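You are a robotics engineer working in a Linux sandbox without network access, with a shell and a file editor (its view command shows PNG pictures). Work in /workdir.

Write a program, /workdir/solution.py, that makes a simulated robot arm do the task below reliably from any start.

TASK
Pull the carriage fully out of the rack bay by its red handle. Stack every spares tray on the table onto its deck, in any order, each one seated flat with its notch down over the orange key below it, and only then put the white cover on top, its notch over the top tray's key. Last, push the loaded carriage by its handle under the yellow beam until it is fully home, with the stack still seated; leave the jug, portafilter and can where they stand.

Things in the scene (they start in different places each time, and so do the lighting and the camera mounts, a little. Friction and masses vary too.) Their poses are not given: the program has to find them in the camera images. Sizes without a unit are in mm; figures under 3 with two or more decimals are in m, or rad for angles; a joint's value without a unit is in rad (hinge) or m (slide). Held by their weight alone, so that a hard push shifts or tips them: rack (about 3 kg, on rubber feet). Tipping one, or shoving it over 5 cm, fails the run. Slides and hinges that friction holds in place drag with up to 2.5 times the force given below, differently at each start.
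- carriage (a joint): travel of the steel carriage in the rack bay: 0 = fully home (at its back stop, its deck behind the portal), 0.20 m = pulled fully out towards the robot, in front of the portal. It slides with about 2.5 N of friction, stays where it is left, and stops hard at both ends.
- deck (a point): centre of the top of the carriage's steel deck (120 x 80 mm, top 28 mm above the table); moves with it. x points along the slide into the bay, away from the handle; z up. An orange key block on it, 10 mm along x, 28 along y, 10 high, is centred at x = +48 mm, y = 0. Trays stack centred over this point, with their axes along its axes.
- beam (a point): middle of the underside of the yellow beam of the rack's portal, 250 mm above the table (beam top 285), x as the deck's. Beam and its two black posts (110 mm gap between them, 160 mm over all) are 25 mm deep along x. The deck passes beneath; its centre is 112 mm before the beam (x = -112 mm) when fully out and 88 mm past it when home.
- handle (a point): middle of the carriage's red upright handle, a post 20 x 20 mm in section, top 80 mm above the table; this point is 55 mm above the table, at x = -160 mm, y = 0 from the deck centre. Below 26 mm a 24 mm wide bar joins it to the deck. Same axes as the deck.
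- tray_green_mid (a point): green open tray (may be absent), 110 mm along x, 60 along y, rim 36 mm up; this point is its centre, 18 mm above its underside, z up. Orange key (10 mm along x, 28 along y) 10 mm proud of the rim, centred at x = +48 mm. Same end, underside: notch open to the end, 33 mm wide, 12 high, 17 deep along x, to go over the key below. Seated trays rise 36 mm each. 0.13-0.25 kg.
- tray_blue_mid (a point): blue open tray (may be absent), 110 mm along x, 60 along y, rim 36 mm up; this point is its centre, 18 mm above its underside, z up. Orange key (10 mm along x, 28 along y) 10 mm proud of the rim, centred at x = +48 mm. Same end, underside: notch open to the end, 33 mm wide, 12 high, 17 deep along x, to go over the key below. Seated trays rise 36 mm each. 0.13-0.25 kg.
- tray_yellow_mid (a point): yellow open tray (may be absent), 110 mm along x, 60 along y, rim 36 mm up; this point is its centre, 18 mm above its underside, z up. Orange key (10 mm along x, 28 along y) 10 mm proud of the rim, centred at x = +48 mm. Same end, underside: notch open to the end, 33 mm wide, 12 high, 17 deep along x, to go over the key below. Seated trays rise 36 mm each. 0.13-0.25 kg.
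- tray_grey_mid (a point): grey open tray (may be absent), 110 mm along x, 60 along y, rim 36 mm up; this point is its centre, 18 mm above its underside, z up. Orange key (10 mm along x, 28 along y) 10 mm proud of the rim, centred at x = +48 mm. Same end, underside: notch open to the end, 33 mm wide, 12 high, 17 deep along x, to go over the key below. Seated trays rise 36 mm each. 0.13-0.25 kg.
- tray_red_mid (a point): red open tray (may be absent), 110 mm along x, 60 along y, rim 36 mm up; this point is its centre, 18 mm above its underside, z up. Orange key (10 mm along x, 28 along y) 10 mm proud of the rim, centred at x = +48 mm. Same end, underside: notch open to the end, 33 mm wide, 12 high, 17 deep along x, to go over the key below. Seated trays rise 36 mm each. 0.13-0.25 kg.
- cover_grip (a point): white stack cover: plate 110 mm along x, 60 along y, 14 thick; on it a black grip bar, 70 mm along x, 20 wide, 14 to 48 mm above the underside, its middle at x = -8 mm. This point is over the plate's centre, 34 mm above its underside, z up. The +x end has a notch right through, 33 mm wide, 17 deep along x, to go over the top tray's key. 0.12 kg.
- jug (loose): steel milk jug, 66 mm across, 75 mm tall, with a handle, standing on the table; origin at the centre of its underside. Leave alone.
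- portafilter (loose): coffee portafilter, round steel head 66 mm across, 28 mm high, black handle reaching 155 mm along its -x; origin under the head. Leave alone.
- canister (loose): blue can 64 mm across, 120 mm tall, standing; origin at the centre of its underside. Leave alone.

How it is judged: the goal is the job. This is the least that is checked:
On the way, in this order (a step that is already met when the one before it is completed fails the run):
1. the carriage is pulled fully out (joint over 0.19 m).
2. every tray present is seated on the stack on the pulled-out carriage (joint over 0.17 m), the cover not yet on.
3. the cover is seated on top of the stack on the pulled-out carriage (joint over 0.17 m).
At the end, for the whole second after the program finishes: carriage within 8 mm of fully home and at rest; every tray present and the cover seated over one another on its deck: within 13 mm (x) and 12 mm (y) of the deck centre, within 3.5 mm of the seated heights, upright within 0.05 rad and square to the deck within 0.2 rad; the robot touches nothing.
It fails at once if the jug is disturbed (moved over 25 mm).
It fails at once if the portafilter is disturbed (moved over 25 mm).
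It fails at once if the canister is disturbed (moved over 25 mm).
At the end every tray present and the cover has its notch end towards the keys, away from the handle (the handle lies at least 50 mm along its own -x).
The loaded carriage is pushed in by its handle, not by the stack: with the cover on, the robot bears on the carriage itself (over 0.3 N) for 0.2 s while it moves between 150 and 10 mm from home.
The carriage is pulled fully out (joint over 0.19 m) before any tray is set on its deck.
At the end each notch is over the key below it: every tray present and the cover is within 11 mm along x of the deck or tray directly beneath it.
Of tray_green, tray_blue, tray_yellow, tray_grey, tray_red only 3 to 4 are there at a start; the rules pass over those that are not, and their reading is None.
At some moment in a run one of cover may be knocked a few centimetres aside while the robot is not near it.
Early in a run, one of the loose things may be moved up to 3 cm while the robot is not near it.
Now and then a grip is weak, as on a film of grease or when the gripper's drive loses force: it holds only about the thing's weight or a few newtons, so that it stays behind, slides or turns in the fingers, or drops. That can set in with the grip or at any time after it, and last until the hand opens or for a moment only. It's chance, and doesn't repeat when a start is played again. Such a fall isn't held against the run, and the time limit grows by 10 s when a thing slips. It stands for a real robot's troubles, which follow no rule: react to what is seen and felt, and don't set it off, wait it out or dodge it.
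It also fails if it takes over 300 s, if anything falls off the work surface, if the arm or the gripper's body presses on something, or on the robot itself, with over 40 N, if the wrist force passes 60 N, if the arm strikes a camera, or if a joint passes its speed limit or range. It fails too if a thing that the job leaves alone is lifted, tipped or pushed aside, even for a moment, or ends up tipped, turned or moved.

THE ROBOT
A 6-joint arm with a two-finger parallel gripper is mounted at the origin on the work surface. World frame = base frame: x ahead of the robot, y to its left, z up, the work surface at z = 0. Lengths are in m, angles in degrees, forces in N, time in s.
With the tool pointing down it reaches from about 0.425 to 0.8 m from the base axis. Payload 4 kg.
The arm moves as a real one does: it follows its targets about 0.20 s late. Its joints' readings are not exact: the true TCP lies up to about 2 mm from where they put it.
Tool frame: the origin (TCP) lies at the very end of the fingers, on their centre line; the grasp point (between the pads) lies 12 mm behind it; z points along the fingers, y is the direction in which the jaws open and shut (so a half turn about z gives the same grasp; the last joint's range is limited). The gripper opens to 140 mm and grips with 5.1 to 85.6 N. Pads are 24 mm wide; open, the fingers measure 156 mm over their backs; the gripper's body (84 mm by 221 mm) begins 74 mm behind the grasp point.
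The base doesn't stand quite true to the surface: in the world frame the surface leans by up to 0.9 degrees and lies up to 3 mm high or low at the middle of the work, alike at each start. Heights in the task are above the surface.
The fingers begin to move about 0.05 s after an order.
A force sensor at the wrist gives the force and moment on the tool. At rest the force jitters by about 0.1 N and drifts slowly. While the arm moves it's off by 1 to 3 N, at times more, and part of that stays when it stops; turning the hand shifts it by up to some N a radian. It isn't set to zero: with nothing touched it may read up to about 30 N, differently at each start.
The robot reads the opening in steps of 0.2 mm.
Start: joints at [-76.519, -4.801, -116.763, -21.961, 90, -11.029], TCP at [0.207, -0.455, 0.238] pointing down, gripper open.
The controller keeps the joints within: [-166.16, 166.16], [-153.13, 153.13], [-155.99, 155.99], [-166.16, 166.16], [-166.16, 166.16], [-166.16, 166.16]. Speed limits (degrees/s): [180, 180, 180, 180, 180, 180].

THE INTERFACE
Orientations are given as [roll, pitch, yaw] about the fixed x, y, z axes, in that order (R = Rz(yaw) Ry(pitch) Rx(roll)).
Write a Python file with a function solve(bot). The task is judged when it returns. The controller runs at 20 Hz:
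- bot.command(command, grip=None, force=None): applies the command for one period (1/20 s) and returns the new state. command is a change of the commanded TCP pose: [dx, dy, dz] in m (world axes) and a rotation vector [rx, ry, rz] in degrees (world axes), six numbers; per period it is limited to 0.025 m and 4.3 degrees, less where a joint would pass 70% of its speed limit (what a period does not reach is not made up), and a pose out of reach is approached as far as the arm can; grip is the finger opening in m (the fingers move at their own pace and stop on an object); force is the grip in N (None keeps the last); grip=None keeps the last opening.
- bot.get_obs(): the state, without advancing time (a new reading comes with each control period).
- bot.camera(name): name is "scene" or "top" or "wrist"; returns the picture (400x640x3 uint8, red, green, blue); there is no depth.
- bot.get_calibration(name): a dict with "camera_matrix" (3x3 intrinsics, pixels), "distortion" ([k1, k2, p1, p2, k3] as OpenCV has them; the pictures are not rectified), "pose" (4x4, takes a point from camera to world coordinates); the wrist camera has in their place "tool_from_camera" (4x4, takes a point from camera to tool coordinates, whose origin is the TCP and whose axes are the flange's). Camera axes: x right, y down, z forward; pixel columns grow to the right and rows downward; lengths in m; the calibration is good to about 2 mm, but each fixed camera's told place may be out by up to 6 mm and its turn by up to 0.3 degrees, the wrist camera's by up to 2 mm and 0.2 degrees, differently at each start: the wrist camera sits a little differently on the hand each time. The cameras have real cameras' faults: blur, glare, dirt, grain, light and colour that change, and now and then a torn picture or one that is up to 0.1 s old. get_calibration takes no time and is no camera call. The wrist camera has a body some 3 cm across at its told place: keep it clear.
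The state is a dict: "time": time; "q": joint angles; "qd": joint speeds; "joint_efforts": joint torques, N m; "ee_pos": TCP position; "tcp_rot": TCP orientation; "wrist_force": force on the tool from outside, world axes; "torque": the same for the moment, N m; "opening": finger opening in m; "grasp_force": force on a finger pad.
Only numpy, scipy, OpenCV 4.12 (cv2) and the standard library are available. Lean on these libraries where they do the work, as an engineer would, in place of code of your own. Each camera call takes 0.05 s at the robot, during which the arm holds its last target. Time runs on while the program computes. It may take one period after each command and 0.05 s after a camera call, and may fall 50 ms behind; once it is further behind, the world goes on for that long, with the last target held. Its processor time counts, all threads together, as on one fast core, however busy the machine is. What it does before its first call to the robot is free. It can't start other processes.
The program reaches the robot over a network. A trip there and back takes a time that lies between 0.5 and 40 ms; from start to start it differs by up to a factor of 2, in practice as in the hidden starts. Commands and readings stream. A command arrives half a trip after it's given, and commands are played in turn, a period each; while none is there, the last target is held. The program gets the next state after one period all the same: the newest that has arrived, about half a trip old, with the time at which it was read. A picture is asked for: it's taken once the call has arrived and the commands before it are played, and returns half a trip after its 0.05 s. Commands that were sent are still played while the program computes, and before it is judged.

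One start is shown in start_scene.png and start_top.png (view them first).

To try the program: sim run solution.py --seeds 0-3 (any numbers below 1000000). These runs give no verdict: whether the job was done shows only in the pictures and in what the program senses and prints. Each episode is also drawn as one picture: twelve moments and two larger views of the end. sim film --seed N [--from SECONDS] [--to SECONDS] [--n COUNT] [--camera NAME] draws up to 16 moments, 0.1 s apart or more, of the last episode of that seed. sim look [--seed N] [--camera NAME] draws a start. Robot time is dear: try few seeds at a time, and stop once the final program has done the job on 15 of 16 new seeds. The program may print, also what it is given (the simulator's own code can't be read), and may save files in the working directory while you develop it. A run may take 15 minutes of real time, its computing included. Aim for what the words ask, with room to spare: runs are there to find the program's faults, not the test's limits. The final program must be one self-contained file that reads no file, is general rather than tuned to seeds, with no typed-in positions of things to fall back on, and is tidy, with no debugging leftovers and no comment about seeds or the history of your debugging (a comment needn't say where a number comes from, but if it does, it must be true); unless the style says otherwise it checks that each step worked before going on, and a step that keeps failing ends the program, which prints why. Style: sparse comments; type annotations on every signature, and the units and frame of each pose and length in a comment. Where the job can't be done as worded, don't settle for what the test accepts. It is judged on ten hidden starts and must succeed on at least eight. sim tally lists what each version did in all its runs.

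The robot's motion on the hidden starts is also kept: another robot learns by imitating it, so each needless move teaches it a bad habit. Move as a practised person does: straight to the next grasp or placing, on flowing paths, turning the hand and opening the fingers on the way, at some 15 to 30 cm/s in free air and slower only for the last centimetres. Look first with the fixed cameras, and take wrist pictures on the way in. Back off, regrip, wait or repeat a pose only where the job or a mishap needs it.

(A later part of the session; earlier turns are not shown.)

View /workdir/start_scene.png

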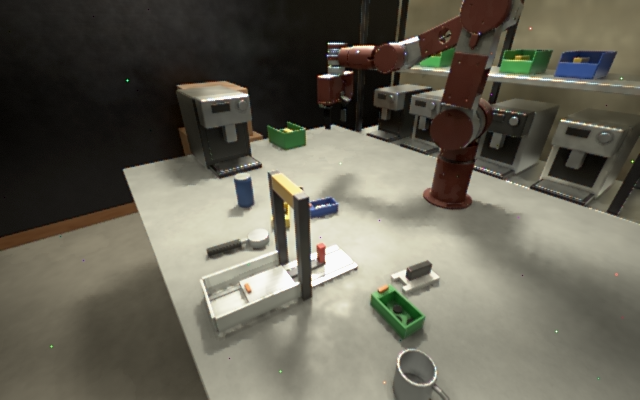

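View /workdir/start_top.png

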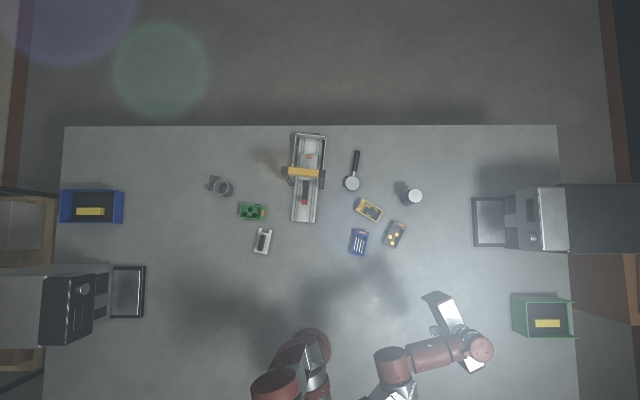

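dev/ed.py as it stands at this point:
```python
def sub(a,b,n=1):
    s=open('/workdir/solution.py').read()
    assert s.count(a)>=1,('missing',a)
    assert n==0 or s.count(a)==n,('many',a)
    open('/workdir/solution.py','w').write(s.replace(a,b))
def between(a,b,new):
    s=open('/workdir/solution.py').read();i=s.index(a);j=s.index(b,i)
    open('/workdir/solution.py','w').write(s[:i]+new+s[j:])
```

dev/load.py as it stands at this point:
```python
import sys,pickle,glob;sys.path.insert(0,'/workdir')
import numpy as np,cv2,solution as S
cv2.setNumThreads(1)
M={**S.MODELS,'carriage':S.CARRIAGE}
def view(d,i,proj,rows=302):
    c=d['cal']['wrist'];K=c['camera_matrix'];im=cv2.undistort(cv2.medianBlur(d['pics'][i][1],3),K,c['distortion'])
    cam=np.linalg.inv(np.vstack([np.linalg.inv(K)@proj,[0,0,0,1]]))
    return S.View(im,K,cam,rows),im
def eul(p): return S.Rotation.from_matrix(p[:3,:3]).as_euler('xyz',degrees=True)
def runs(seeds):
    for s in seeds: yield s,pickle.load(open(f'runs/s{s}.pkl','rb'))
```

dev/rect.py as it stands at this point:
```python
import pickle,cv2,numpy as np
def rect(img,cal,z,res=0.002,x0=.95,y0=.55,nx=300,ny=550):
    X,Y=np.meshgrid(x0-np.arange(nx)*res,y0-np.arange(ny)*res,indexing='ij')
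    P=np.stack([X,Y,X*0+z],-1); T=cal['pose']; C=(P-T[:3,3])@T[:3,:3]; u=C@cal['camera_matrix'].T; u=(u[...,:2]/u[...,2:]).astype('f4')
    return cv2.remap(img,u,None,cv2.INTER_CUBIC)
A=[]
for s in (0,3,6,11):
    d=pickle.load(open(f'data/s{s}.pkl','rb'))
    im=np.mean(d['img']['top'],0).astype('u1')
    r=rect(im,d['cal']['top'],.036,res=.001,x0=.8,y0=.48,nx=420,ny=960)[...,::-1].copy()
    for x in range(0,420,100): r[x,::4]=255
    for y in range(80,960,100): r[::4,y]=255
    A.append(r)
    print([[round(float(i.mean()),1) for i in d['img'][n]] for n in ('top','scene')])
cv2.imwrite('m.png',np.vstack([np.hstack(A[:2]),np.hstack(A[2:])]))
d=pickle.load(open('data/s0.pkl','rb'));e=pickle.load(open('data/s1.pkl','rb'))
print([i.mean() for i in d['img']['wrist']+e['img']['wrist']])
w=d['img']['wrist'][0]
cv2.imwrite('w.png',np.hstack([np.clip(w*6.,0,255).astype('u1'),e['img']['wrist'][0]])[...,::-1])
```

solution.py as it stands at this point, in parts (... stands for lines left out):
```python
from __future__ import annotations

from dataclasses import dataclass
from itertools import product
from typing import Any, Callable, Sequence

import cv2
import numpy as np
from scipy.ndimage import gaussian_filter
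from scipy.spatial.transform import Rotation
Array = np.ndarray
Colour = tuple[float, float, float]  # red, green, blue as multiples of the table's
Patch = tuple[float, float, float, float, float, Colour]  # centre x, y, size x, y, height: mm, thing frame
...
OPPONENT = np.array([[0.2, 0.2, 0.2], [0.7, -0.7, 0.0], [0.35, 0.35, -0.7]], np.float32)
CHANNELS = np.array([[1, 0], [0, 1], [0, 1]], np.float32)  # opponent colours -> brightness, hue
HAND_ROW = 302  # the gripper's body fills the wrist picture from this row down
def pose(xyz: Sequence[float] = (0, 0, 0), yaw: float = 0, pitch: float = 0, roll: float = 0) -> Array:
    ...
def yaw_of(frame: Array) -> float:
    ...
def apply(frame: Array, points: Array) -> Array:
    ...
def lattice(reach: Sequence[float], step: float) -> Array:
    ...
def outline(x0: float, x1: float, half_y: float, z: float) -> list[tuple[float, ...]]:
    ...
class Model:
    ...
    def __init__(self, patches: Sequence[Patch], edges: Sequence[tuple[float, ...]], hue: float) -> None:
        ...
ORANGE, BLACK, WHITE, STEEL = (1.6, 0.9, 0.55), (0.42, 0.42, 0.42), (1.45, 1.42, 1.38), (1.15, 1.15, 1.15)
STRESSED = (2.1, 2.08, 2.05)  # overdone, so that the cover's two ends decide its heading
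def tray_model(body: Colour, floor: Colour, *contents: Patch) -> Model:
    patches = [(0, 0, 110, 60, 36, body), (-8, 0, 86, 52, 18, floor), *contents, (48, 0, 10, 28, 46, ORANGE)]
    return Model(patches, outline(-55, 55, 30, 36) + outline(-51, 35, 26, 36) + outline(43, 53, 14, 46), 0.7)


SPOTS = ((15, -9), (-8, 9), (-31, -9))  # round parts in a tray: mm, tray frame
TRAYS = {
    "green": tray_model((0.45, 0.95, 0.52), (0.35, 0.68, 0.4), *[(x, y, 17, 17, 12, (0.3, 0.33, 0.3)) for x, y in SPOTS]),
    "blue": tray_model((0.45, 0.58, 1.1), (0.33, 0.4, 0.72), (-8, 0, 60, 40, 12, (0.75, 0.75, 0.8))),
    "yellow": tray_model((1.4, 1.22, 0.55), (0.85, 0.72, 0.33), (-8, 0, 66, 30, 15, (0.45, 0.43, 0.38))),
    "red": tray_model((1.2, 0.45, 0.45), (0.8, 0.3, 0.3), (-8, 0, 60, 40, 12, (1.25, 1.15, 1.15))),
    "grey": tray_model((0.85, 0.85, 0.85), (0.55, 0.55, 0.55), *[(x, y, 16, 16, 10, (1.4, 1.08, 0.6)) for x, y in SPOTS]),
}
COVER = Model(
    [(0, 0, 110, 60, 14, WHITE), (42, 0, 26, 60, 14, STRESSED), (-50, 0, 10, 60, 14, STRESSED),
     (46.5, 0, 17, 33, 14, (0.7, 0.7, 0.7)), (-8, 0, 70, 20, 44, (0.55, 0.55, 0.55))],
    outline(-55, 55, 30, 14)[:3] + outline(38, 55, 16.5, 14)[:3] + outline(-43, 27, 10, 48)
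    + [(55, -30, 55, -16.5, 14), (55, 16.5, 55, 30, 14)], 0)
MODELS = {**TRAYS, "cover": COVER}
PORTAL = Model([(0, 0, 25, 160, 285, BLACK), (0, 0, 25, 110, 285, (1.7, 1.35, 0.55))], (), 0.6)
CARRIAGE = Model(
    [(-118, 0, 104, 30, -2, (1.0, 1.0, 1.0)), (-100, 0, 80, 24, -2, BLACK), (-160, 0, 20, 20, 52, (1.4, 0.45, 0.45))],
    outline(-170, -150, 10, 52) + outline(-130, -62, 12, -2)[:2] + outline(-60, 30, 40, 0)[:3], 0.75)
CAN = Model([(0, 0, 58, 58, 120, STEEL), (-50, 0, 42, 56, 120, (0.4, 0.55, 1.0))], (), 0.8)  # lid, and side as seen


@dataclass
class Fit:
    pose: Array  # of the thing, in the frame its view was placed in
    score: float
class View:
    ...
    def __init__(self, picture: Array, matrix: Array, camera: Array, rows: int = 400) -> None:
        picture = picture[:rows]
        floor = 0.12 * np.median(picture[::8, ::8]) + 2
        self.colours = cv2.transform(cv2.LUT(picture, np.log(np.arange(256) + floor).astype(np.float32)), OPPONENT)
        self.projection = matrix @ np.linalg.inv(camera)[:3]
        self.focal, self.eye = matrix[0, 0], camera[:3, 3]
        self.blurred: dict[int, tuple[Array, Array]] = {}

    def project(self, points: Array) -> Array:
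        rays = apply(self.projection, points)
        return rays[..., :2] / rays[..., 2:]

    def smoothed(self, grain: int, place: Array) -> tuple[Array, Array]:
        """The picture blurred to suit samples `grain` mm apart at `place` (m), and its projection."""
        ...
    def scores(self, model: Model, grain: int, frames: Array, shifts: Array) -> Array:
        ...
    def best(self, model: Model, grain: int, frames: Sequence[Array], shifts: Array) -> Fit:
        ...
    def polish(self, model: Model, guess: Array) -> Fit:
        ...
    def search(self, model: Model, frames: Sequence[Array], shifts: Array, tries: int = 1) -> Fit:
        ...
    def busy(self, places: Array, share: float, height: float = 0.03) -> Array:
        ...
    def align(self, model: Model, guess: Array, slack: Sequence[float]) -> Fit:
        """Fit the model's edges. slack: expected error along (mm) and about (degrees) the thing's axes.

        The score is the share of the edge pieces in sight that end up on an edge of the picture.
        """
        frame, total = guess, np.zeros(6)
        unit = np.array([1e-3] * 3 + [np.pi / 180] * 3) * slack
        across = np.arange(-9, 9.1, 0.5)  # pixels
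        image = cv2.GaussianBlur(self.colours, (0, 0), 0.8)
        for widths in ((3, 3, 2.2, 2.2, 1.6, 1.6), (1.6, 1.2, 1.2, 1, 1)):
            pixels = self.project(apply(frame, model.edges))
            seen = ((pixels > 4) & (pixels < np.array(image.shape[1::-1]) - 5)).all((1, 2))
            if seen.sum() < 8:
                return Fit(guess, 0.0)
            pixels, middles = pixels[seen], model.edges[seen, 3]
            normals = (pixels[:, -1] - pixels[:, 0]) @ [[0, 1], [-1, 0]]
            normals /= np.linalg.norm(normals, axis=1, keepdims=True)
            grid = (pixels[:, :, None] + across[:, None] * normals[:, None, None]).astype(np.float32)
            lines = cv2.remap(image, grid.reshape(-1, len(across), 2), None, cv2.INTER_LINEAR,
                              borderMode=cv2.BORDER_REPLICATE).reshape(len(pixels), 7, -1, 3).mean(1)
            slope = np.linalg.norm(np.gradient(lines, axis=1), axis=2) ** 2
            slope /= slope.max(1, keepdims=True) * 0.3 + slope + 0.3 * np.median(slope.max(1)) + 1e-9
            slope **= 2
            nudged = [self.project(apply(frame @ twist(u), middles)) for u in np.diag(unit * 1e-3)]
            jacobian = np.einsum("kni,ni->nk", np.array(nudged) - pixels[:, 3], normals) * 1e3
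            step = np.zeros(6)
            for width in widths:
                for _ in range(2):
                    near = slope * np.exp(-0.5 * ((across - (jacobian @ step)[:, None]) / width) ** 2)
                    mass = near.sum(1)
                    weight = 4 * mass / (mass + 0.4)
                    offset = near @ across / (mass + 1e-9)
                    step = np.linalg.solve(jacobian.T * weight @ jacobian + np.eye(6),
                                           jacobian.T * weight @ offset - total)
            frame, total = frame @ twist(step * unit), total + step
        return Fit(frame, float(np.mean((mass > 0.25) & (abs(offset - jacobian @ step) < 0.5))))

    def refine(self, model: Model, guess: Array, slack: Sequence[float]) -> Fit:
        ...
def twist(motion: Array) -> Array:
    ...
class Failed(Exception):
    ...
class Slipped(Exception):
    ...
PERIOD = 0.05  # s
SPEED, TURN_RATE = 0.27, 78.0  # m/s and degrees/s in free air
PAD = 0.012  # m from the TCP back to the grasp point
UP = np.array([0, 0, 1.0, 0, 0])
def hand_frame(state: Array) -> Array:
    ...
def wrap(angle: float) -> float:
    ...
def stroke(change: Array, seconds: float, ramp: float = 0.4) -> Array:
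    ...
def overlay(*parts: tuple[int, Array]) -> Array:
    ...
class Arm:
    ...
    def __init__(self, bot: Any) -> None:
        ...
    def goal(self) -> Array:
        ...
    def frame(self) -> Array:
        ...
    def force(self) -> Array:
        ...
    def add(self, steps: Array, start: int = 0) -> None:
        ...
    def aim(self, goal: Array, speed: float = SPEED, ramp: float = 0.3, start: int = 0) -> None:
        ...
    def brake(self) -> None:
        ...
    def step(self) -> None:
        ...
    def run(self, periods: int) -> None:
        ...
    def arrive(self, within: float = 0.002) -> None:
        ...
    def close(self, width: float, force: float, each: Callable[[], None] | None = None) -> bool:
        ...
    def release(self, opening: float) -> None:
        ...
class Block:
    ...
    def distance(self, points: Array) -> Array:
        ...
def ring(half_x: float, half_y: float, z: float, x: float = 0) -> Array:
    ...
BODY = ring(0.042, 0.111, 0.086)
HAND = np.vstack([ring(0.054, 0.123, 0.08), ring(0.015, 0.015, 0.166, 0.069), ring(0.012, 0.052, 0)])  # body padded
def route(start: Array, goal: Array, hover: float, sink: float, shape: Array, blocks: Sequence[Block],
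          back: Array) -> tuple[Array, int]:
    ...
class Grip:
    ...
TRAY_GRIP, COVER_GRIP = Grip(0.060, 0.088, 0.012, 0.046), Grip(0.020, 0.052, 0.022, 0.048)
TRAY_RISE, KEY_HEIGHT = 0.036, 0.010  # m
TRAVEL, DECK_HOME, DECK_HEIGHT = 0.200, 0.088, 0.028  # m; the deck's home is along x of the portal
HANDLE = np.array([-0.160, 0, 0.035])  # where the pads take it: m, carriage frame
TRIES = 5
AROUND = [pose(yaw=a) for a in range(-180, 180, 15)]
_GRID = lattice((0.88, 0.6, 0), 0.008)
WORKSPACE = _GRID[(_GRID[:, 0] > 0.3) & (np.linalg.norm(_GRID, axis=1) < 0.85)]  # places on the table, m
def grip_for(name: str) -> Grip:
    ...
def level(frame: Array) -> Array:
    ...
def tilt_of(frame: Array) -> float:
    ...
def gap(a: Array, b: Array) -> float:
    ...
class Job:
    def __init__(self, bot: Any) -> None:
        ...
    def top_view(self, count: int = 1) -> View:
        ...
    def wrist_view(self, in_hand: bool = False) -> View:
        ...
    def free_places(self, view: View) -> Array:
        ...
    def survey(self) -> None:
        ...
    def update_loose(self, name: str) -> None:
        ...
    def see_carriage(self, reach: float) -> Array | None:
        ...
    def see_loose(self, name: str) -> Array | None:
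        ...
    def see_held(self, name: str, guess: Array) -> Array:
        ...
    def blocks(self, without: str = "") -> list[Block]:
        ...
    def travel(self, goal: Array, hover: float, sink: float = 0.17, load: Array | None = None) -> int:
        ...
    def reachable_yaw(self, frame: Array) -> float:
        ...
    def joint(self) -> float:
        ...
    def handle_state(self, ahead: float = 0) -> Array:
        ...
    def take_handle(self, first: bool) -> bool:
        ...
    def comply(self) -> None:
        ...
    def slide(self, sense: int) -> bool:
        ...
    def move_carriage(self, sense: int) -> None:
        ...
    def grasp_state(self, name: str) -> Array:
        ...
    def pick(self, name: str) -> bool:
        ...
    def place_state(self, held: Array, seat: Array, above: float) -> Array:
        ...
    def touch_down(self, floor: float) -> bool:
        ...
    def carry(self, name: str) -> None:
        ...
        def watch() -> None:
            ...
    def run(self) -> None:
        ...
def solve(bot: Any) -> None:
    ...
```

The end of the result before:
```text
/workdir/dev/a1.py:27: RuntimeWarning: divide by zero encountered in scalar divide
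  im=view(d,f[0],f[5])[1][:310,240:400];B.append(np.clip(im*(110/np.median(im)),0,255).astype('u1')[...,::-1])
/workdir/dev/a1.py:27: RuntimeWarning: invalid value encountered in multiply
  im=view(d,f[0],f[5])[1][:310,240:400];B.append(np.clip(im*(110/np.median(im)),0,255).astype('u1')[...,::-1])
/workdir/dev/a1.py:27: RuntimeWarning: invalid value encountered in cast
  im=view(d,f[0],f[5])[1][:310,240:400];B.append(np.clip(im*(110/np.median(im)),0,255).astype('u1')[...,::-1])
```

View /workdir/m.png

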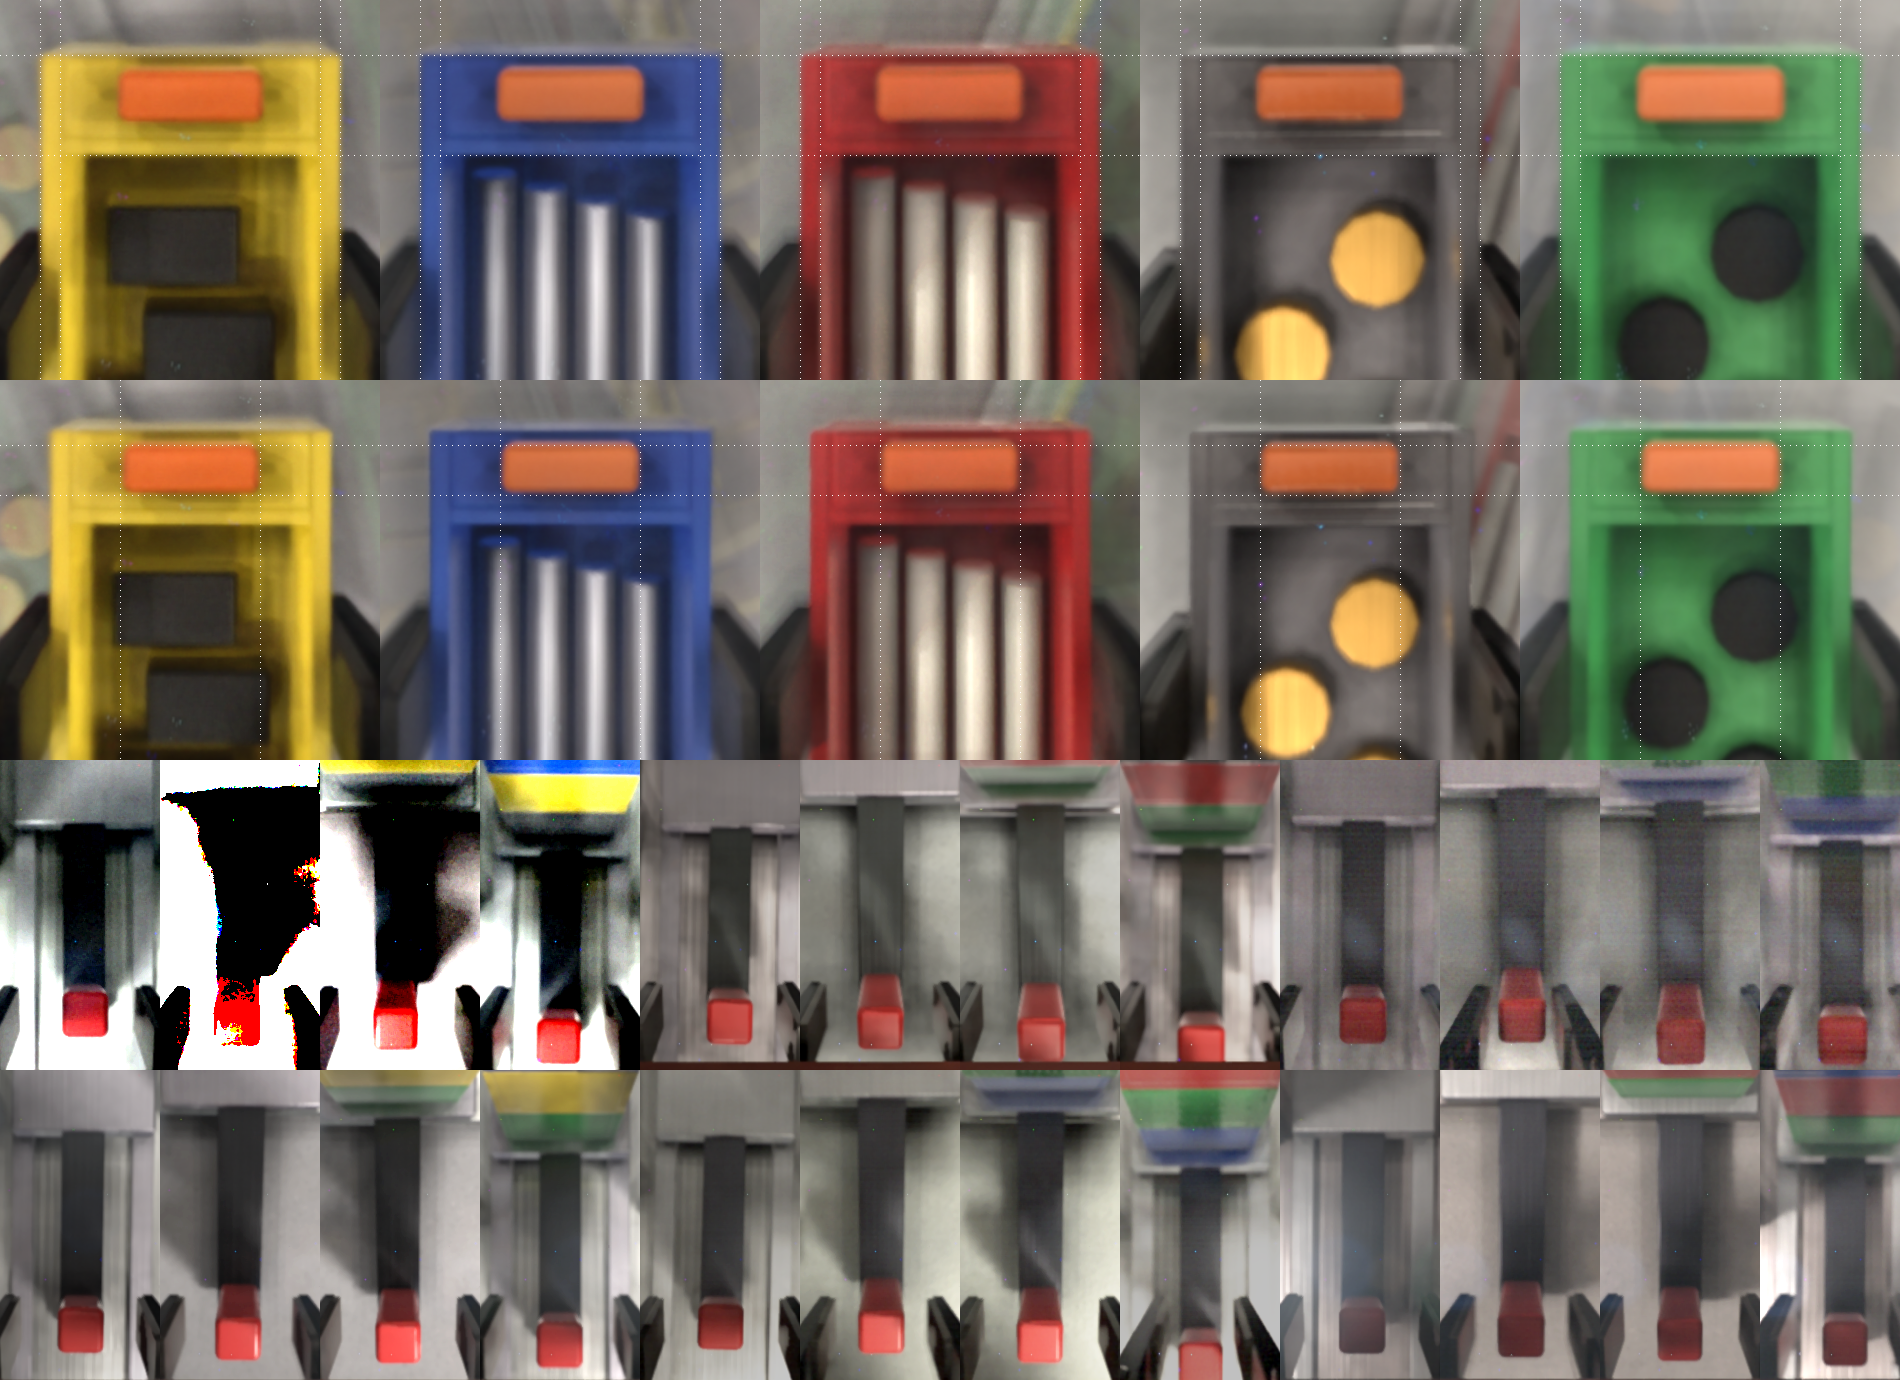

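```bash
cd /workdir; python3 - <<'E'
import sys;sys.path.insert(0,'dev')
from ed import *
sub("        picture = picture[:rows]\n","        self.picture = picture = picture[:rows]\n")
sub("        image = cv2.GaussianBlur(self.colours, (0, 0), 0.8)\n","        image = self.sharp\n")
sub("    def project(self","    @cached_property\n    def sharp(self) -> Array:\n        return cv2.GaussianBlur(cv2.transform(self.picture.astype(np.float32), OPPONENT), (0, 0), 0.8)\n\n    def project(self")
sub("from itertools","from functools import cached_property\nfrom itertools")
between("CARRIAGE = Model(","CAN = ","""CARRIAGE = Model(
    [(-160, 0, 20, 20, 52, (1.4, 0.45, 0.45)), (-105, 0, 90, 44, -2, STEEL), (-105, 0, 90, 24, -2, BLACK)],
    2 * outline(-170, -150, 10, 52) + outline(-130, -62, 12, -2)[:2] + outline(-60, 0, 40, 0)[:3], 0.75)
""")
E
cat > dev/a2.py <<'E'
from load import *
O=S.outline
seeds=[1,3,4,6,8,9,11];D=[]
for s,d in runs(seeds):
    for i,k,n,p,sc,proj,g in d['fits']:
        if k=='refine': D.append((s,i,n,'hand' if abs(p[0,3])<.05 else 'table' if g[2,3]<.01 else 'stack',view(d,i,proj)[0],view(d,i,proj,222)[0],g))
def ev(name,edges,cover=False,rows=0,verbose=False):
    m=S.Model([(0,0,110,60,36,(1,2,1))],edges,.5);R={}
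    for s,i,n,kind,v,v2,g in D:
        if (n=='cover')!=cover or kind=='stack': continue
        if kind=='hand':
            f=(v2 if rows else v).refine(m,S.pose((g[0,3]*.5,0,-.023 if cover else -.0125)),(3,1.5,3,.5,2,.7));R.setdefault(kind+('G' if n=='grey' else ''),[]).append((f.score,*f.pose[:3,3]*1e3,*eul(f.pose)[1:]))
        else:
            f=v.refine(m,g,(3,3,3,.7,.7,3));R.setdefault(kind+('G' if n=='grey' else ''),[]).append((f.score,*(np.linalg.inv(g)@f.pose)[:3,3]*1e3,*eul(np.linalg.inv(g)@f.pose)[1:]))
    print(name)
    for k,r in R.items(): r=np.array(r);print('  ',k,len(r),'mean',r.mean(0),'sd',r.std(0),'min sc %.2f'%r[:,0].min(),'z',r[:,3].min().round(1),r[:,3].max().round(1))
np.set_printoptions(precision=2,suppress=True,linewidth=200)
base=O(-55,55,30,36)[:3]+O(-51,35,26,36);key=O(43.4,53,13.7,46)
ev('old',O(-55,55,30,36)+O(-51,35,26,36)+O(43,53,14,46))
ev('nofront',base+key)
ev('key3',base+3*key)
ev('key3+floor',base+3*key+O(-40,35,26,3)[:2])
ev('key3+floor+front',base+3*key+O(-40,35,26,3)[:2]+[(55,-16,55,16,36)])
ev('key3 noinner',O(-55,55,30,36)[:3]+O(-51,35,26,36)[2:]+3*key)
c0=O(-55,55,30,14)[:3]+O(38,55,16.5,14)[:3]+[(55,-30,55,-16.5,14),(55,16.5,55,30,14)]
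ev('cover',c0+O(-43,27,10,48),True);ev('cover rows',c0+O(-43,27,10,48),True,1)
ev('cover rows base',c0+O(-43,27,10,48)+[(27,-10,27,10,14)],True,1)
for s,d in runs(seeds):
    for f in d['fits']:
        if f[2]=='carriage':
            v=view(d,f[0],f[5])[0];g=f[3].copy();g[2,3]=.028
            r=v.search(S.CARRIAGE,[g],S.lattice((.024,.024,0),.008));a=v.refine(S.CARRIAGE,r.pose@S.pose((-.16,0,0))@S.pose((.16,0,0)),(3,4,1.5,.3,.3,2))
            print(s,f[0],'%.2f %.2f'%(r.score,a.score),S.apply(r.pose,S.HANDLE)*1e3,S.apply(a.pose,S.HANDLE)*1e3,'%.2f'%S.yaw_of(a.pose),'tcp',d['pics'][f[0]][2]['ee_pos']*1e3)
E
OMP_NUM_THREADS=1 python3 dev/a2.py
```

```text
old
   tableG 3 mean [ 0.49  1.68  0.04 -6.62  0.65  0.03] sd [0.02 0.69 0.75 3.26 0.71 0.37] min sc 0.48 z -11.2 -4.3
   handG 7 mean [  0.62   2.77   1.03 -13.59   2.05   0.26] sd [0.15 1.6  0.88 1.19 0.61 0.6 ] min sc 0.30 z -15.4 -12.2
   table 21 mean [ 0.82 -0.19 -0.05 -1.89  0.41  0.21] sd [0.05 0.88 0.4  2.48 0.34 0.52] min sc 0.70 z -6.6 1.8
   hand 42 mean [  0.77  -0.89   0.22 -12.94   1.87   0.03] sd [0.07 1.35 0.44 1.51 1.01 0.28] min sc 0.53 z -16.5 -10.6
nofront
   tableG 3 mean [ 0.51  2.49  0.08 -5.76  0.   -0.  ] sd [0.06 0.77 0.63 2.72 0.59 0.35] min sc 0.43 z -9.5 -3.0
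   handG 7 mean [  0.63   2.59   1.02 -16.48   1.62   0.2 ] sd [0.12 2.51 0.94 4.99 1.18 0.64] min sc 0.38 z -26.0 -12.1
   table 21 mean [ 0.83 -0.03 -0.05 -1.63  0.22  0.21] sd [0.06 0.86 0.4  2.42 0.32 0.52] min sc 0.70 z -6.2 2.2
   hand 42 mean [  0.77  -0.39   0.22 -13.09   1.07   0.03] sd [0.07 1.15 0.44 1.51 0.86 0.28] min sc 0.62 z -16.9 -10.8
key3
   tableG 3 mean [ 0.62  2.58 -0.01 -5.13 -0.   -0.06] sd [0.04 0.76 0.49 2.84 0.59 0.42] min sc 0.57 z -9.0 -2.4
   handG 7 mean [  0.69   2.32   1.01 -13.34   1.29   0.28] sd [0.09 2.79 0.87 1.27 0.75 0.58] min sc 0.55 z -15.2 -11.3
   table 21 mean [ 0.86  0.02 -0.06 -1.52  0.28  0.21] sd [0.05 0.86 0.4  2.42 0.37 0.5 ] min sc 0.74 z -6.2 2.6
   hand 42 mean [  0.81  -0.47   0.24 -13.05   1.22  -0.  ] sd [0.07 1.3  0.47 1.52 0.99 0.24] min sc 0.68 z -16.8 -10.6
key3+floor
   tableG 3 mean [ 0.62  2.92  0.4  -3.28 -0.15  0.04] sd [0.06 0.75 0.55 3.09 0.76 0.42] min sc 0.54 z -7.5 -0.2
   handG 7 mean [  0.68   2.64   0.7  -14.79   0.71   0.5 ] sd [0.11 2.18 0.93 3.31 1.74 0.73] min sc 0.54 z -22.4 -12.1
   table 21 mean [ 0.82  0.1  -0.27 -1.29  0.21  0.21] sd [0.04 0.92 0.83 2.48 0.38 0.5 ] min sc 0.74 z -5.8 2.9
   hand 42 mean [  0.8   -0.67   0.22 -12.97   1.28   0.02] sd [0.08 1.45 0.43 1.51 0.94 0.29] min sc 0.63 z -16.9 -10.4
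key3+floor+front
   tableG 3 mean [ 0.6   2.56  0.4  -3.89  0.09  0.04] sd [0.05 0.73 0.57 3.   0.86 0.42] min sc 0.53 z -7.9 -0.7
   handG 7 mean [  0.65   2.54   0.69 -15.03   0.68   0.47] sd [0.13 2.12 0.94 3.57 2.02 0.69] min sc 0.44 z -23.4 -12.4
   table 21 mean [ 0.81 -0.05 -0.44 -1.52  0.3   0.2 ] sd [0.04 0.89 0.95 2.51 0.39 0.51] min sc 0.71 z -6.3 2.5
   hand 42 mean [  0.8   -0.52   0.22 -12.99   1.27   0.02] sd [0.08 1.18 0.43 1.51 0.98 0.29] min sc 0.65 z -16.9 -10.3
key3 noinner
   tableG 3 mean [ 0.65  2.38 -0.88 -5.03  0.23  0.65] sd [0.05 1.55 1.31 6.15 0.11 1.25] min sc 0.59 z -13.7 -0.3
   handG 7 mean [  0.71   3.45   1.07 -13.7    1.03   0.24] sd [0.08 1.72 0.96 0.97 0.8  0.6 ] min sc 0.62 z -15.1 -12.1
   table 21 mean [ 0.94  0.22 -0.04 -0.98  0.12  0.21] sd [0.04 0.83 0.37 2.34 0.37 0.5 ] min sc 0.87 z -5.4 3.1
   hand 42 mean [  0.86  -0.45   0.21 -13.1    1.17   0.02] sd [0.08 1.24 0.48 1.58 0.97 0.25] min sc 0.63 z -17.2 -10.3
cover
   table 7 mean [ 0.89  1.53  0.17 -1.69  0.34 -0.15] sd [0.04 0.81 0.58 3.54 0.14 0.96] min sc 0.82 z -8.3 1.6
   hand 14 mean [  0.73  -1.28   0.03 -22.52   0.76   0.15] sd [0.07 1.16 0.23 1.2  0.85 0.29] min sc 0.61 z -24.9 -20.8
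cover rows
   table 7 mean [ 0.89  1.53  0.17 -1.69  0.34 -0.15] sd [0.04 0.81 0.58 3.54 0.14 0.96] min sc 0.82 z -8.3 1.6
   hand 14 mean [  0.87  -1.14   0.24 -22.     0.69   0.09] sd [0.13 1.1  0.5  2.15 1.13 0.22] min sc 0.62 z -25.6 -17.4
cover rows base
   table 7 mean [ 0.86  1.52  0.17 -1.69  0.34 -0.15] sd [0.04 0.84 0.58 3.54 0.14 0.96] min sc 0.79 z -8.3 1.7
   hand 14 mean [  0.82  -1.2    0.26 -21.97   0.76   0.09] sd [0.11 1.05 0.58 1.89 1.03 0.22] min sc 0.57 z -25.7 -17.8
1 3 0.85 0.63 [626.94  33.25  63.  ] [625.46  33.82  60.69] 7.66 tcp [592.6   32.78 141.26]
1 4 0.84 0.71 [628.    32.81  63.  ] [627.49  33.21  60.  ] 7.65 tcp [626.47  35.06  53.2 ]
1 5 0.86 0.54 [441.62   8.86  63.  ] [443.38   8.67  65.55] 8.97 tcp [437.86   6.79  50.99]
1 32 0.77 0.86 [443.58   6.81  63.  ] [441.49   7.4   62.18] 8.18 tcp [446.71   6.46 146.28]
1 33 0.79 0.65 [438.28   5.44  63.  ] [441.83   7.12  62.17] 7.78 tcp [444.51   6.57  58.72]
1 34 0.70 0.71 [632.84  31.2   63.  ] [637.89  33.62  60.11] 7.69 tcp [654.03  36.73  56.92]
3 3 0.88 0.67 [626.58 -13.96  63.  ] [625.66 -13.08  59.78] 1.93 tcp [593.66 -23.18 141.18]
3 4 0.87 0.71 [625.85 -13.46  63.  ] [625.97 -13.29  62.03] 1.51 tcp [623.11 -13.36  56.08]
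3 5 0.79 0.62 [429.88 -18.22  63.  ] [430.   -18.27  64.66] 1.38 tcp [424.44 -18.81  49.97]
3 31 0.84 0.69 [429.98 -19.1   63.  ] [428.06 -18.34  60.07] 1.32 tcp [433.04 -19.31 144.72]
3 32 0.80 0.69 [429.38 -19.31  63.  ] [429.   -18.57  62.32] 1.26 tcp [430.75 -18.9   61.52]
3 33 0.77 0.77 [630.17 -14.38  63.  ] [629.74 -13.25  60.15] 1.10 tcp [638.97 -12.93  55.3 ]
4 3 0.93 0.69 [629.13   3.1   63.  ] [627.19   4.14  56.64] -5.57 tcp [592.11   0.6  142.21]
4 4 0.89 0.71 [626.73   1.36  63.  ] [624.88   1.1   56.45] -7.00 tcp [627.86   4.61  53.14]
4 5 0.85 0.76 [457.87  21.01  63.  ] [455.35  21.51  61.22] -6.90 tcp [452.86  21.64  50.37]
4 6 0.92 0.77 [457.47  21.25  63.  ] [455.03  21.73  58.88] -7.26 tcp [467.29  20.28 113.77]
4 7 0.68 0.84 [458.83  21.82  63.  ] [455.38  21.2   61.76] -6.74 tcp [454.87  22.31  39.02]
4 8 0.66 0.89 [451.81  21.55  63.  ] [448.62  21.43  62.72] -6.57 tcp [447.63  21.49  36.21]
4 29 0.91 0.79 [451.92  21.13  63.  ] [449.81  21.33  59.75] -6.94 tcp [456.27  21.12 135.74]
4 30 0.69 0.58 [453.59  20.49  63.  ] [450.53  20.9   61.5 ] -6.75 tcp [452.94  21.28  46.79]
4 31 0.69 0.79 [639.83  -0.63  63.  ] [646.12  -1.9   58.93] -6.98 tcp [662.89  -3.21  45.71]
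6 3 0.87 0.86 [593.34  -6.7   63.  ] [593.91  -7.95  59.59] -1.81 tcp [563.18 -14.21 141.46]
6 4 0.92 0.79 [594.05  -7.84  63.  ] [593.01  -7.96  59.97] -2.15 tcp [594.23  -7.16  53.15]
6 5 0.81 0.79 [446.56  -3.28  63.  ] [443.9   -2.85  62.42] -2.12 tcp [437.64  -1.99  50.86]
6 6 0.89 0.87 [443.44  -2.46  63.  ] [441.68  -2.15  60.97] -2.59 tcp [457.15  -3.28 125.44]
6 7 0.86 0.85 [443.44  -2.47  63.  ] [442.46  -2.42  62.72] -2.29 tcp [441.65  -1.49  50.77]
6 8 0.70 0.80 [436.63  -2.11  63.  ] [434.84  -2.14  64.91] -1.61 tcp [437.62  -1.73  47.53]
6 34 0.89 0.82 [437.33  -1.08  63.  ] [436.25  -1.38  61.2 ] -2.42 tcp [439.46  -2.11 132.51]
6 35 0.74 0.83 [438.76  -1.22  63.  ] [437.19  -1.52  63.85] -2.30 tcp [439.02  -1.99  45.96]
6 36 0.72 0.82 [633.91  -9.43  63.  ] [635.15  -8.77  64.99] -2.04 tcp [645.14  -8.92  44.84]
8 3 0.94 0.75 [593.12  30.01  63.  ] [593.07  30.26  61.42] 5.91 tcp [564.34  20.61 143.77]
8 4 0.92 0.82 [593.56  31.58  63.  ] [592.84  31.12  61.11] 5.33 tcp [593.05  31.29  53.65]
8 5 0.92 0.88 [436.09  17.95  63.  ] [435.81  17.38  63.14] 4.82 tcp [433.45  16.19  51.93]
8 26 0.88 0.75 [436.64  17.03  63.  ] [435.51  16.26  61.29] 4.61 tcp [442.29  16.59 144.74]
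8 27 0.86 0.69 [435.37  16.94  63.  ] [435.28  16.32  60.97] 4.93 tcp [438.68  16.15  56.43]
8 28 0.75 0.86 [636.03  34.64  63.  ] [634.1   33.94  59.59] 4.87 tcp [646.49  35.23  53.28]
9 3 0.91 0.63 [617.49 -11.94  63.  ] [618.06 -11.78  61.14] 5.13 tcp [593.47 -14.67 140.96]
9 4 0.52 0.75 [618.34 -12.91  63.  ] [618.12 -11.65  62.16] 4.99 tcp [618.6  -10.8   53.02]
9 5 0.80 0.58 [453.96 -26.09  63.  ] [454.22 -25.71  64.26] 4.53 tcp [448.42 -25.64  50.2 ]
9 26 0.82 0.57 [453.99 -25.57  63.  ] [451.76 -25.88  57.64] 4.38 tcp [460.09 -25.3  143.54]
9 27 0.74 0.69 [449.61 -27.03  63.  ] [452.91 -25.89  62.25] 4.57 tcp [454.57 -26.1   56.88]
9 28 0.64 0.73 [652.86  -9.2   63.  ] [653.07  -8.18  59.92] 4.60 tcp [663.52  -5.24  58.33]
11 3 0.87 0.75 [622.72  -3.7   63.  ] [621.43  -4.37  60.2 ] -6.93 tcp [582.69  -3.31 141.38]
11 4 0.86 0.79 [622.59  -3.81  63.  ] [621.29  -3.44  55.25] -8.10 tcp [622.52  -3.7   52.91]
11 5 0.83 0.92 [431.03  23.12  63.  ] [430.02  23.2   62.41] -8.04 tcp [424.28  24.17  51.03]
11 26 0.86 0.71 [431.72  22.64  63.  ] [430.27  22.8   60.17] -8.03 tcp [437.45  22.65 137.49]
11 27 0.80 0.62 [433.05  23.91  63.  ] [430.18  23.34  58.85] -8.12 tcp [431.42  22.6   50.43]
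11 28 0.52 0.75 [628.32  -4.38  63.  ] [627.06  -3.7   59.14] -8.26 tcp [646.71  -6.83  53.67]
```

```bash
cd /workdir; python3 - <<'E'
import sys;sys.path.insert(0,'dev')
from ed import *
sub("outline(-55, 55, 30, 36) + outline(-51, 35, 26, 36) + outline(43, 53, 14, 46), 0.7)","outline(-55, 55, 30, 36)[:3] + outline(-51, 35, 26, 36) + 3 * outline(43.4, 53, 13.7, 46), 0.7)")
E
cat > dev/a3.py <<'E'
from load import *
for s in range(16):
    d=pickle.load(open(f'data/s{s}.pkl','rb'))
    V={n:S.View(np.median(d['img'][n],0).astype('u1'),d['cal'][n]['camera_matrix'],d['cal'][n]['pose']) for n in('top','scene')}
    v=V['top'];p=v.search(S.PORTAL,[S.pose(yaw=a) for a in range(-40,41,8)],v.busy(S.WORKSPACE,.15,.285),2)
    loc=S.apply(np.linalg.inv(p.pose),S.WORKSPACE);pl=v.busy(S.WORKSPACE[(abs(loc[:,1])>.09)|(loc[:,0]<-.22)],.2)
    F={n:v.search(m,S.AROUND,pl,3) for n,m in {**S.MODELS,'can':S.CAN}.items()};keep={}
    for n in sorted(F,key=lambda n:-F[n].score):
        if all(S.gap(F[n].pose,o.pose)>.07 for o in keep.values()): keep[n]=F[n]
    out=[]
    for n,f in keep.items():
        if n in S.TRAYS:
            V['scene'].blurred={};g=V['scene'].search(S.MODELS[n],[f.pose],S.lattice((.016,.016,0),.008));out.append(f'{n} {f.score:.2f}/{g.score:.2f} y{f.pose[1,3]:+.2f}')
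    print(s,' | '.join(out))
E
OMP_NUM_THREADS=1 python3 dev/a3.py; for s in 1 4 6 9 11; do python3 - <<E
import pickle,numpy as np
d=pickle.load(open('runs/s$s.pkl','rb'));L=d['log'];f0=L[0][2]['wrist_force']
k=[i for i in range(1,len(L)) if L[i][1]==.056 and L[i-1][1]==0 and L[i][2]['ee_pos'][2]<.07]
for i in k: print($s,[round(float(L[j][2]['wrist_force'][0]-f0[0]),1) for j in range(i-16,i+2)])
E
done
```

```text
0 yellow 0.81/0.26 y-0.24 | blue 0.80/0.62 y+0.23 | red 0.80/0.66 y+0.26 | grey 0.73/0.23 y-0.37 | green 0.37/0.31 y+0.41
1 green 0.82/0.62 y+0.26 | blue 0.69/0.67 y+0.38 | grey 0.67/0.49 y-0.21
2 red 0.80/0.22 y-0.24 | yellow 0.79/0.69 y+0.21 | green 0.77/0.67 y+0.38 | grey 0.68/0.18 y-0.21
3 yellow 0.85/0.45 y-0.26 | green 0.84/0.58 y+0.21 | blue 0.80/0.29 y-0.21 | grey 0.71/0.59 y+0.38 | red 0.32/0.22 y+0.45
4 red 0.88/0.60 y+0.22 | green 0.83/0.62 y+0.38 | grey 0.71/0.52 y+0.25
5 red 0.82/0.24 y-0.24 | green 0.80/0.60 y-0.21 | grey 0.65/0.60 y+0.21
6 red 0.83/0.59 y+0.23 | yellow 0.81/0.62 y+0.22 | green 0.80/0.24 y-0.39 | blue 0.76/0.62 y+0.38
7 green 0.84/0.12 y-0.38 | yellow 0.81/0.72 y+0.24 | blue 0.79/0.71 y+0.37 | grey 0.74/0.57 y+0.20
8 yellow 0.85/0.68 y+0.38 | blue 0.83/0.63 y+0.21 | green 0.75/0.26 y-0.38
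9 red 0.83/0.24 y-0.37 | blue 0.77/0.59 y+0.23 | green 0.74/0.63 y+0.39 | yellow 0.32/0.16 y+0.10
10 red 0.86/0.50 y-0.22 | blue 0.75/0.50 y+0.38 | grey 0.67/0.60 y+0.22 | green 0.30/0.21 y+0.15
11 blue 0.77/0.44 y+0.36 | green 0.77/0.35 y-0.25 | red 0.74/0.60 y+0.20 | yellow 0.53/0.61 y-0.21
12 yellow 0.82/0.76 y+0.38 | red 0.81/0.16 y-0.36 | green 0.81/0.42 y-0.22 | grey 0.72/0.58 y+0.22
13 yellow 0.84/0.38 y-0.23 | red 0.82/0.16 y-0.38 | blue 0.78/0.69 y+0.25 | grey 0.67/0.61 y+0.23
14 green 0.81/0.53 y+0.23 | red 0.80/0.42 y-0.20 | yellow 0.79/0.70 y+0.38 | grey 0.60/0.25 y-0.24
15 green 0.84/0.54 y+0.22 | yellow 0.82/0.72 y+0.26 | blue 0.74/0.20 y-0.37 | grey 0.60/0.29 y-0.24 | red 0.23/0.17 y+0.22
1 [7.0, 7.5, 7.0, 6.5, 6.2, 6.0, 5.6, 6.0, 6.0, 6.1, 6.3, 6.3, 6.4, 6.5, 6.3, 12.0, 10.8, 0.7]
1 [-5.9, -5.1, -4.9, -5.4, -5.7, -5.2, -5.6, -5.6, -5.7, -5.7, -5.9, -5.8, -5.7, -5.7, -5.9, -16.7, -23.8, 0.4]
4 [6.5, 6.5, 6.6, 6.2, 6.3, 6.7, 5.9, 5.7, 5.4, 5.7, 4.8, 5.1, 5.2, 5.1, 5.8, 13.7, 13.1, 3.1]
4 [5.8, 7.7, 8.2, 7.5, 7.5, 8.0, 8.7, 9.4, 10.0, 10.6, 10.8, 11.5, 11.9, 12.3, 12.8, 13.5, 14.1, 4.2]
4 [-3.6, -3.4, -4.1, -4.3, -4.2, -4.6, -5.2, -4.9, -4.9, -4.7, -4.6, -4.6, -4.7, -4.7, -5.0, -15.7, -25.5, -1.8]
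6 [5.8, 5.9, 5.9, 5.5, 5.7, 5.1, 4.9, 5.0, 4.5, 4.4, 4.5, 4.6, 4.5, 4.8, 4.5, 10.6, 10.2, -0.0]
6 [-5.9, -6.0, -6.2, -5.0, 3.2, 5.6, 5.4, 7.0, 6.8, 5.0, 6.8, 7.0, 7.7, 8.3, 9.2, 9.6, 10.3, -0.1]
6 [-7.8, -6.8, -6.2, -6.1, -5.9, -5.9, -5.6, -5.4, -5.9, -6.3, -6.3, -6.1, -6.4, -6.3, -6.3, -18.3, -22.1, -0.1]
9 [4.4, 5.0, 5.3, 5.0, 4.9, 4.2, 4.2, 3.8, 3.4, 3.0, 3.2, 3.6, 3.6, 3.4, 3.5, 10.6, 12.2, 0.0]
9 [-5.0, -4.8, -4.9, -4.5, -4.7, -3.8, -3.7, -3.5, -2.9, -3.3, -3.4, -3.5, -3.7, -3.6, -3.9, -14.6, -15.4, -1.5]
11 [5.2, 4.9, 4.2, 4.0, 4.0, 3.7, 3.8, 4.6, 4.5, 4.9, 4.6, 4.9, 4.8, 4.6, 4.3, 10.9, 8.4, 0.8]
11 [-3.5, -3.7, -3.6, -3.5, -3.7, -4.1, -4.2, -4.2, -4.3, -4.1, -4.3, -4.6, -4.4, -4.6, -4.4, -11.0, -10.9, -0.8]
```

```bash
cd /workdir; cat > dev/a4.py <<'E'
from load import *
import time
for s in range(16):
    d=pickle.load(open(f'data/s{s}.pkl','rb'))
    V={n:S.View(np.median(d['img'][n],0).astype('u1'),d['cal'][n]['camera_matrix'],d['cal'][n]['pose']) for n in('top','scene')}
    v=V['top'];p=v.search(S.PORTAL,[S.pose(yaw=a) for a in range(-40,41,8)],v.busy(S.WORKSPACE,.15,.285),2)
    loc=S.apply(np.linalg.inv(p.pose),S.WORKSPACE);free=S.WORKSPACE[(abs(loc[:,1])>.09)|(loc[:,0]<-.22)];pl=v.busy(free,.2)
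    F={n:v.search(m,S.AROUND,pl,3) for n,m in {**S.MODELS,'can':S.CAN}.items()};keep={}
    for n in sorted(F,key=lambda n:-F[n].score):
        if F[n].score>.56 and all(S.gap(F[n].pose,o.pose)>.07 for o in keep.values()): keep[n]=F[n]
    rest=free[np.all([np.linalg.norm(free-f.pose[:3,3],axis=1)>.1 for f in keep.values()],0)]
    out=[];w=V['scene'];pl=w.busy(rest,.3)
    for n in S.TRAYS:
        if n not in keep:
            g=w.search(S.MODELS[n],S.AROUND,pl,2);h=v.search(S.MODELS[n],S.AROUND,g.pose[:3,3]+S.lattice((.016,.016,0),.008));out.append(f'{n} scene {g.score:.2f} top {h.score:.2f} {g.pose[:2,3].round(2)} {S.yaw_of(g.pose):.0f}')
    print(s,' | '.join(out))
import re
for s,d in runs([1,3,4,6,8,9,11]):
    t=open(f'runs/s{s}.txt').read()
    x,y,z,yaw=map(float,re.findall(r'touch_down.*seat \((\S+) (\S+) (\S+) \|.* y(\S+)\) hand',t)[-1])
    a=[list(map(float,m)) for m in re.findall(r'(?:survey|take_handle).*deck \((\S+) (\S+)',t)[:2]]
    T=d['cal']['top']['pose'].copy();T[:2,3]+=(np.array(a[1])-a[0])/1e3
    v=S.View(d['end']['top'],d['cal']['top']['camera_matrix'],T);e=S.pose(np.array((x,y,z))/1e3,yaw)@S.pose((.2,0,0))
    f=v.search(S.COVER,[e@S.pose(yaw=a) for a in range(-45,46,15)],S.lattice((.056,.056,0),.008),2);g=v.polish(S.COVER,e)
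    r=np.linalg.inv(e)@f.pose;q=np.linalg.inv(e)@g.pose
    print(s,'%.2f'%f.score,(r[:2,3]*1e3).round(1),round(S.yaw_of(r),1),' local %.2f'%g.score,(q[:2,3]*1e3).round(1),round(S.yaw_of(q),1))
E
OMP_NUM_THREADS=1 python3 dev/a4.py
python3 - <<'E'
s=open('dev/a2.py').read();s=s[:s.index("ev('old'")]+"""
for a,b in((43.4,53),(43.2,52.8),(43.6,53.2),(43.3,52.6),(43.0,52.6)): ev((a,b),base+3*O(a,b,13.7,46))
"""
open('dev/a5.py','w').write(s)
E
OMP_NUM_THREADS=1 python3 dev/a5.py | grep -v table
```

```text
0 green scene 0.34 top 0.36 [0.69 0.39] -164
1 yellow scene 0.39 top 0.08 [ 0.52 -0.39] 55 | red scene 0.32 top 0.08 [ 0.6 -0.1] -34
2 blue scene 0.42 top 0.17 [ 0.64 -0.52] -109
3 red scene 0.33 top 0.19 [ 0.84 -0.16] -11
4 blue scene 0.56 top 0.18 [ 0.64 -0.54] -108 | yellow scene 0.40 top 0.24 [ 0.5  -0.52] 79
5 blue scene 0.49 top 0.13 [ 0.63 -0.52] -110 | yellow scene 0.40 top 0.05 [ 0.52 -0.4 ] 76
6 grey scene 0.39 top 0.21 [ 0.48 -0.6 ] -144
7 red scene 0.26 top 0.04 [ 0.47 -0.54] 68
8 red scene 0.28 top 0.04 [ 0.5  -0.56] -22 | grey scene 0.42 top 0.11 [ 0.46 -0.48] 64
9 yellow scene 0.47 top 0.26 [ 0.52 -0.46] 71 | grey scene 0.34 top 0.07 [ 0.51 -0.54] 70
10 green scene 0.35 top 0.09 [ 0.62 -0.54] -108 | yellow scene 0.38 top 0.06 [ 0.53 -0.51] -112
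11 yellow scene 0.62 top 0.53 [ 0.45 -0.21] 41 | grey scene 0.42 top 0.26 [ 0.43 -0.26] 52
12 blue scene 0.38 top 0.37 [ 0.71 -0.1 ] 157
13 green scene 0.38 top 0.29 [0.69 0.38] -11
14 blue scene 0.45 top 0.08 [ 0.62 -0.54] -109
15 red scene 0.24 top 0.06 [ 0.6  -0.06] -64
1 0.65 [-25.6 -24.7] 26.0  local 0.11 [-7.  8.] -10.6
3 0.45 [-6.8 45.2] 5.3  local 0.17 [8.2 7.8] 8.0
4 0.72 [-3.2  1.6] -0.0  local 0.72 [-3.2  1.6] -0.0
6 0.76 [-5.  -1.2] 0.0  local 0.76 [-5.  -1.2] 0.0
8 0.59 [ 1.8 19.9] -19.0  local 0.13 [-8.7 -7.3] 10.6
9 0.68 [0.1 1. ] -0.0  local 0.68 [1.1 0.9] -0.0
11 0.76 [-9.8 19.8] -16.3  local 0.10 [-6.1  7.2] -2.6
(43.4, 53)
   handG 7 mean [  0.69   2.32   1.01 -13.34   1.29   0.28] sd [0.09 2.79 0.87 1.27 0.75 0.58] min sc 0.55 z -15.2 -11.3
   hand 42 mean [  0.81  -0.47   0.24 -13.05   1.22  -0.  ] sd [0.07 1.3  0.47 1.52 0.99 0.24] min sc 0.68 z -16.8 -10.6
(43.2, 52.8)
   handG 7 mean [  0.68   2.29   1.03 -13.3    1.59   0.22] sd [0.09 2.73 0.9  0.96 0.79 0.6 ] min sc 0.55 z -14.8 -12.2
   hand 42 mean [  0.81  -0.7    0.23 -12.74   1.73   0.02] sd [0.06 1.28 0.46 1.54 1.04 0.28] min sc 0.68 z -16.6 -10.2
(43.6, 53.2)
   handG 7 mean [  0.68   2.51   1.02 -13.6    0.89   0.22] sd [0.09 2.91 0.89 1.26 0.85 0.61] min sc 0.58 z -15.5 -12.2
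   hand 42 mean [  0.81  -0.29   0.22 -13.22   0.81   0.02] sd [0.07 1.17 0.46 1.53 0.92 0.28] min sc 0.61 z -17.0 -10.8
(43.3, 52.6)
   handG 7 mean [  0.68   2.3    1.03 -13.18   1.57   0.21] sd [0.09 2.77 0.89 0.93 0.8  0.6 ] min sc 0.55 z -14.6 -12.1
   hand 42 mean [  0.8   -0.81   0.23 -12.69   1.67   0.02] sd [0.09 1.5  0.46 1.6  1.05 0.28] min sc 0.47 z -16.7 -10.0
(43.0, 52.6)
   handG 7 mean [  0.67   2.26   1.02 -13.2    1.84   0.22] sd [0.09 2.69 0.92 0.86 1.02 0.6 ] min sc 0.55 z -14.6 -12.4
   hand 42 mean [  0.8   -0.99   0.22 -12.54   2.12   0.02] sd [0.07 1.45 0.46 1.6  1.21 0.29] min sc 0.68 z -16.4 -9.8
```

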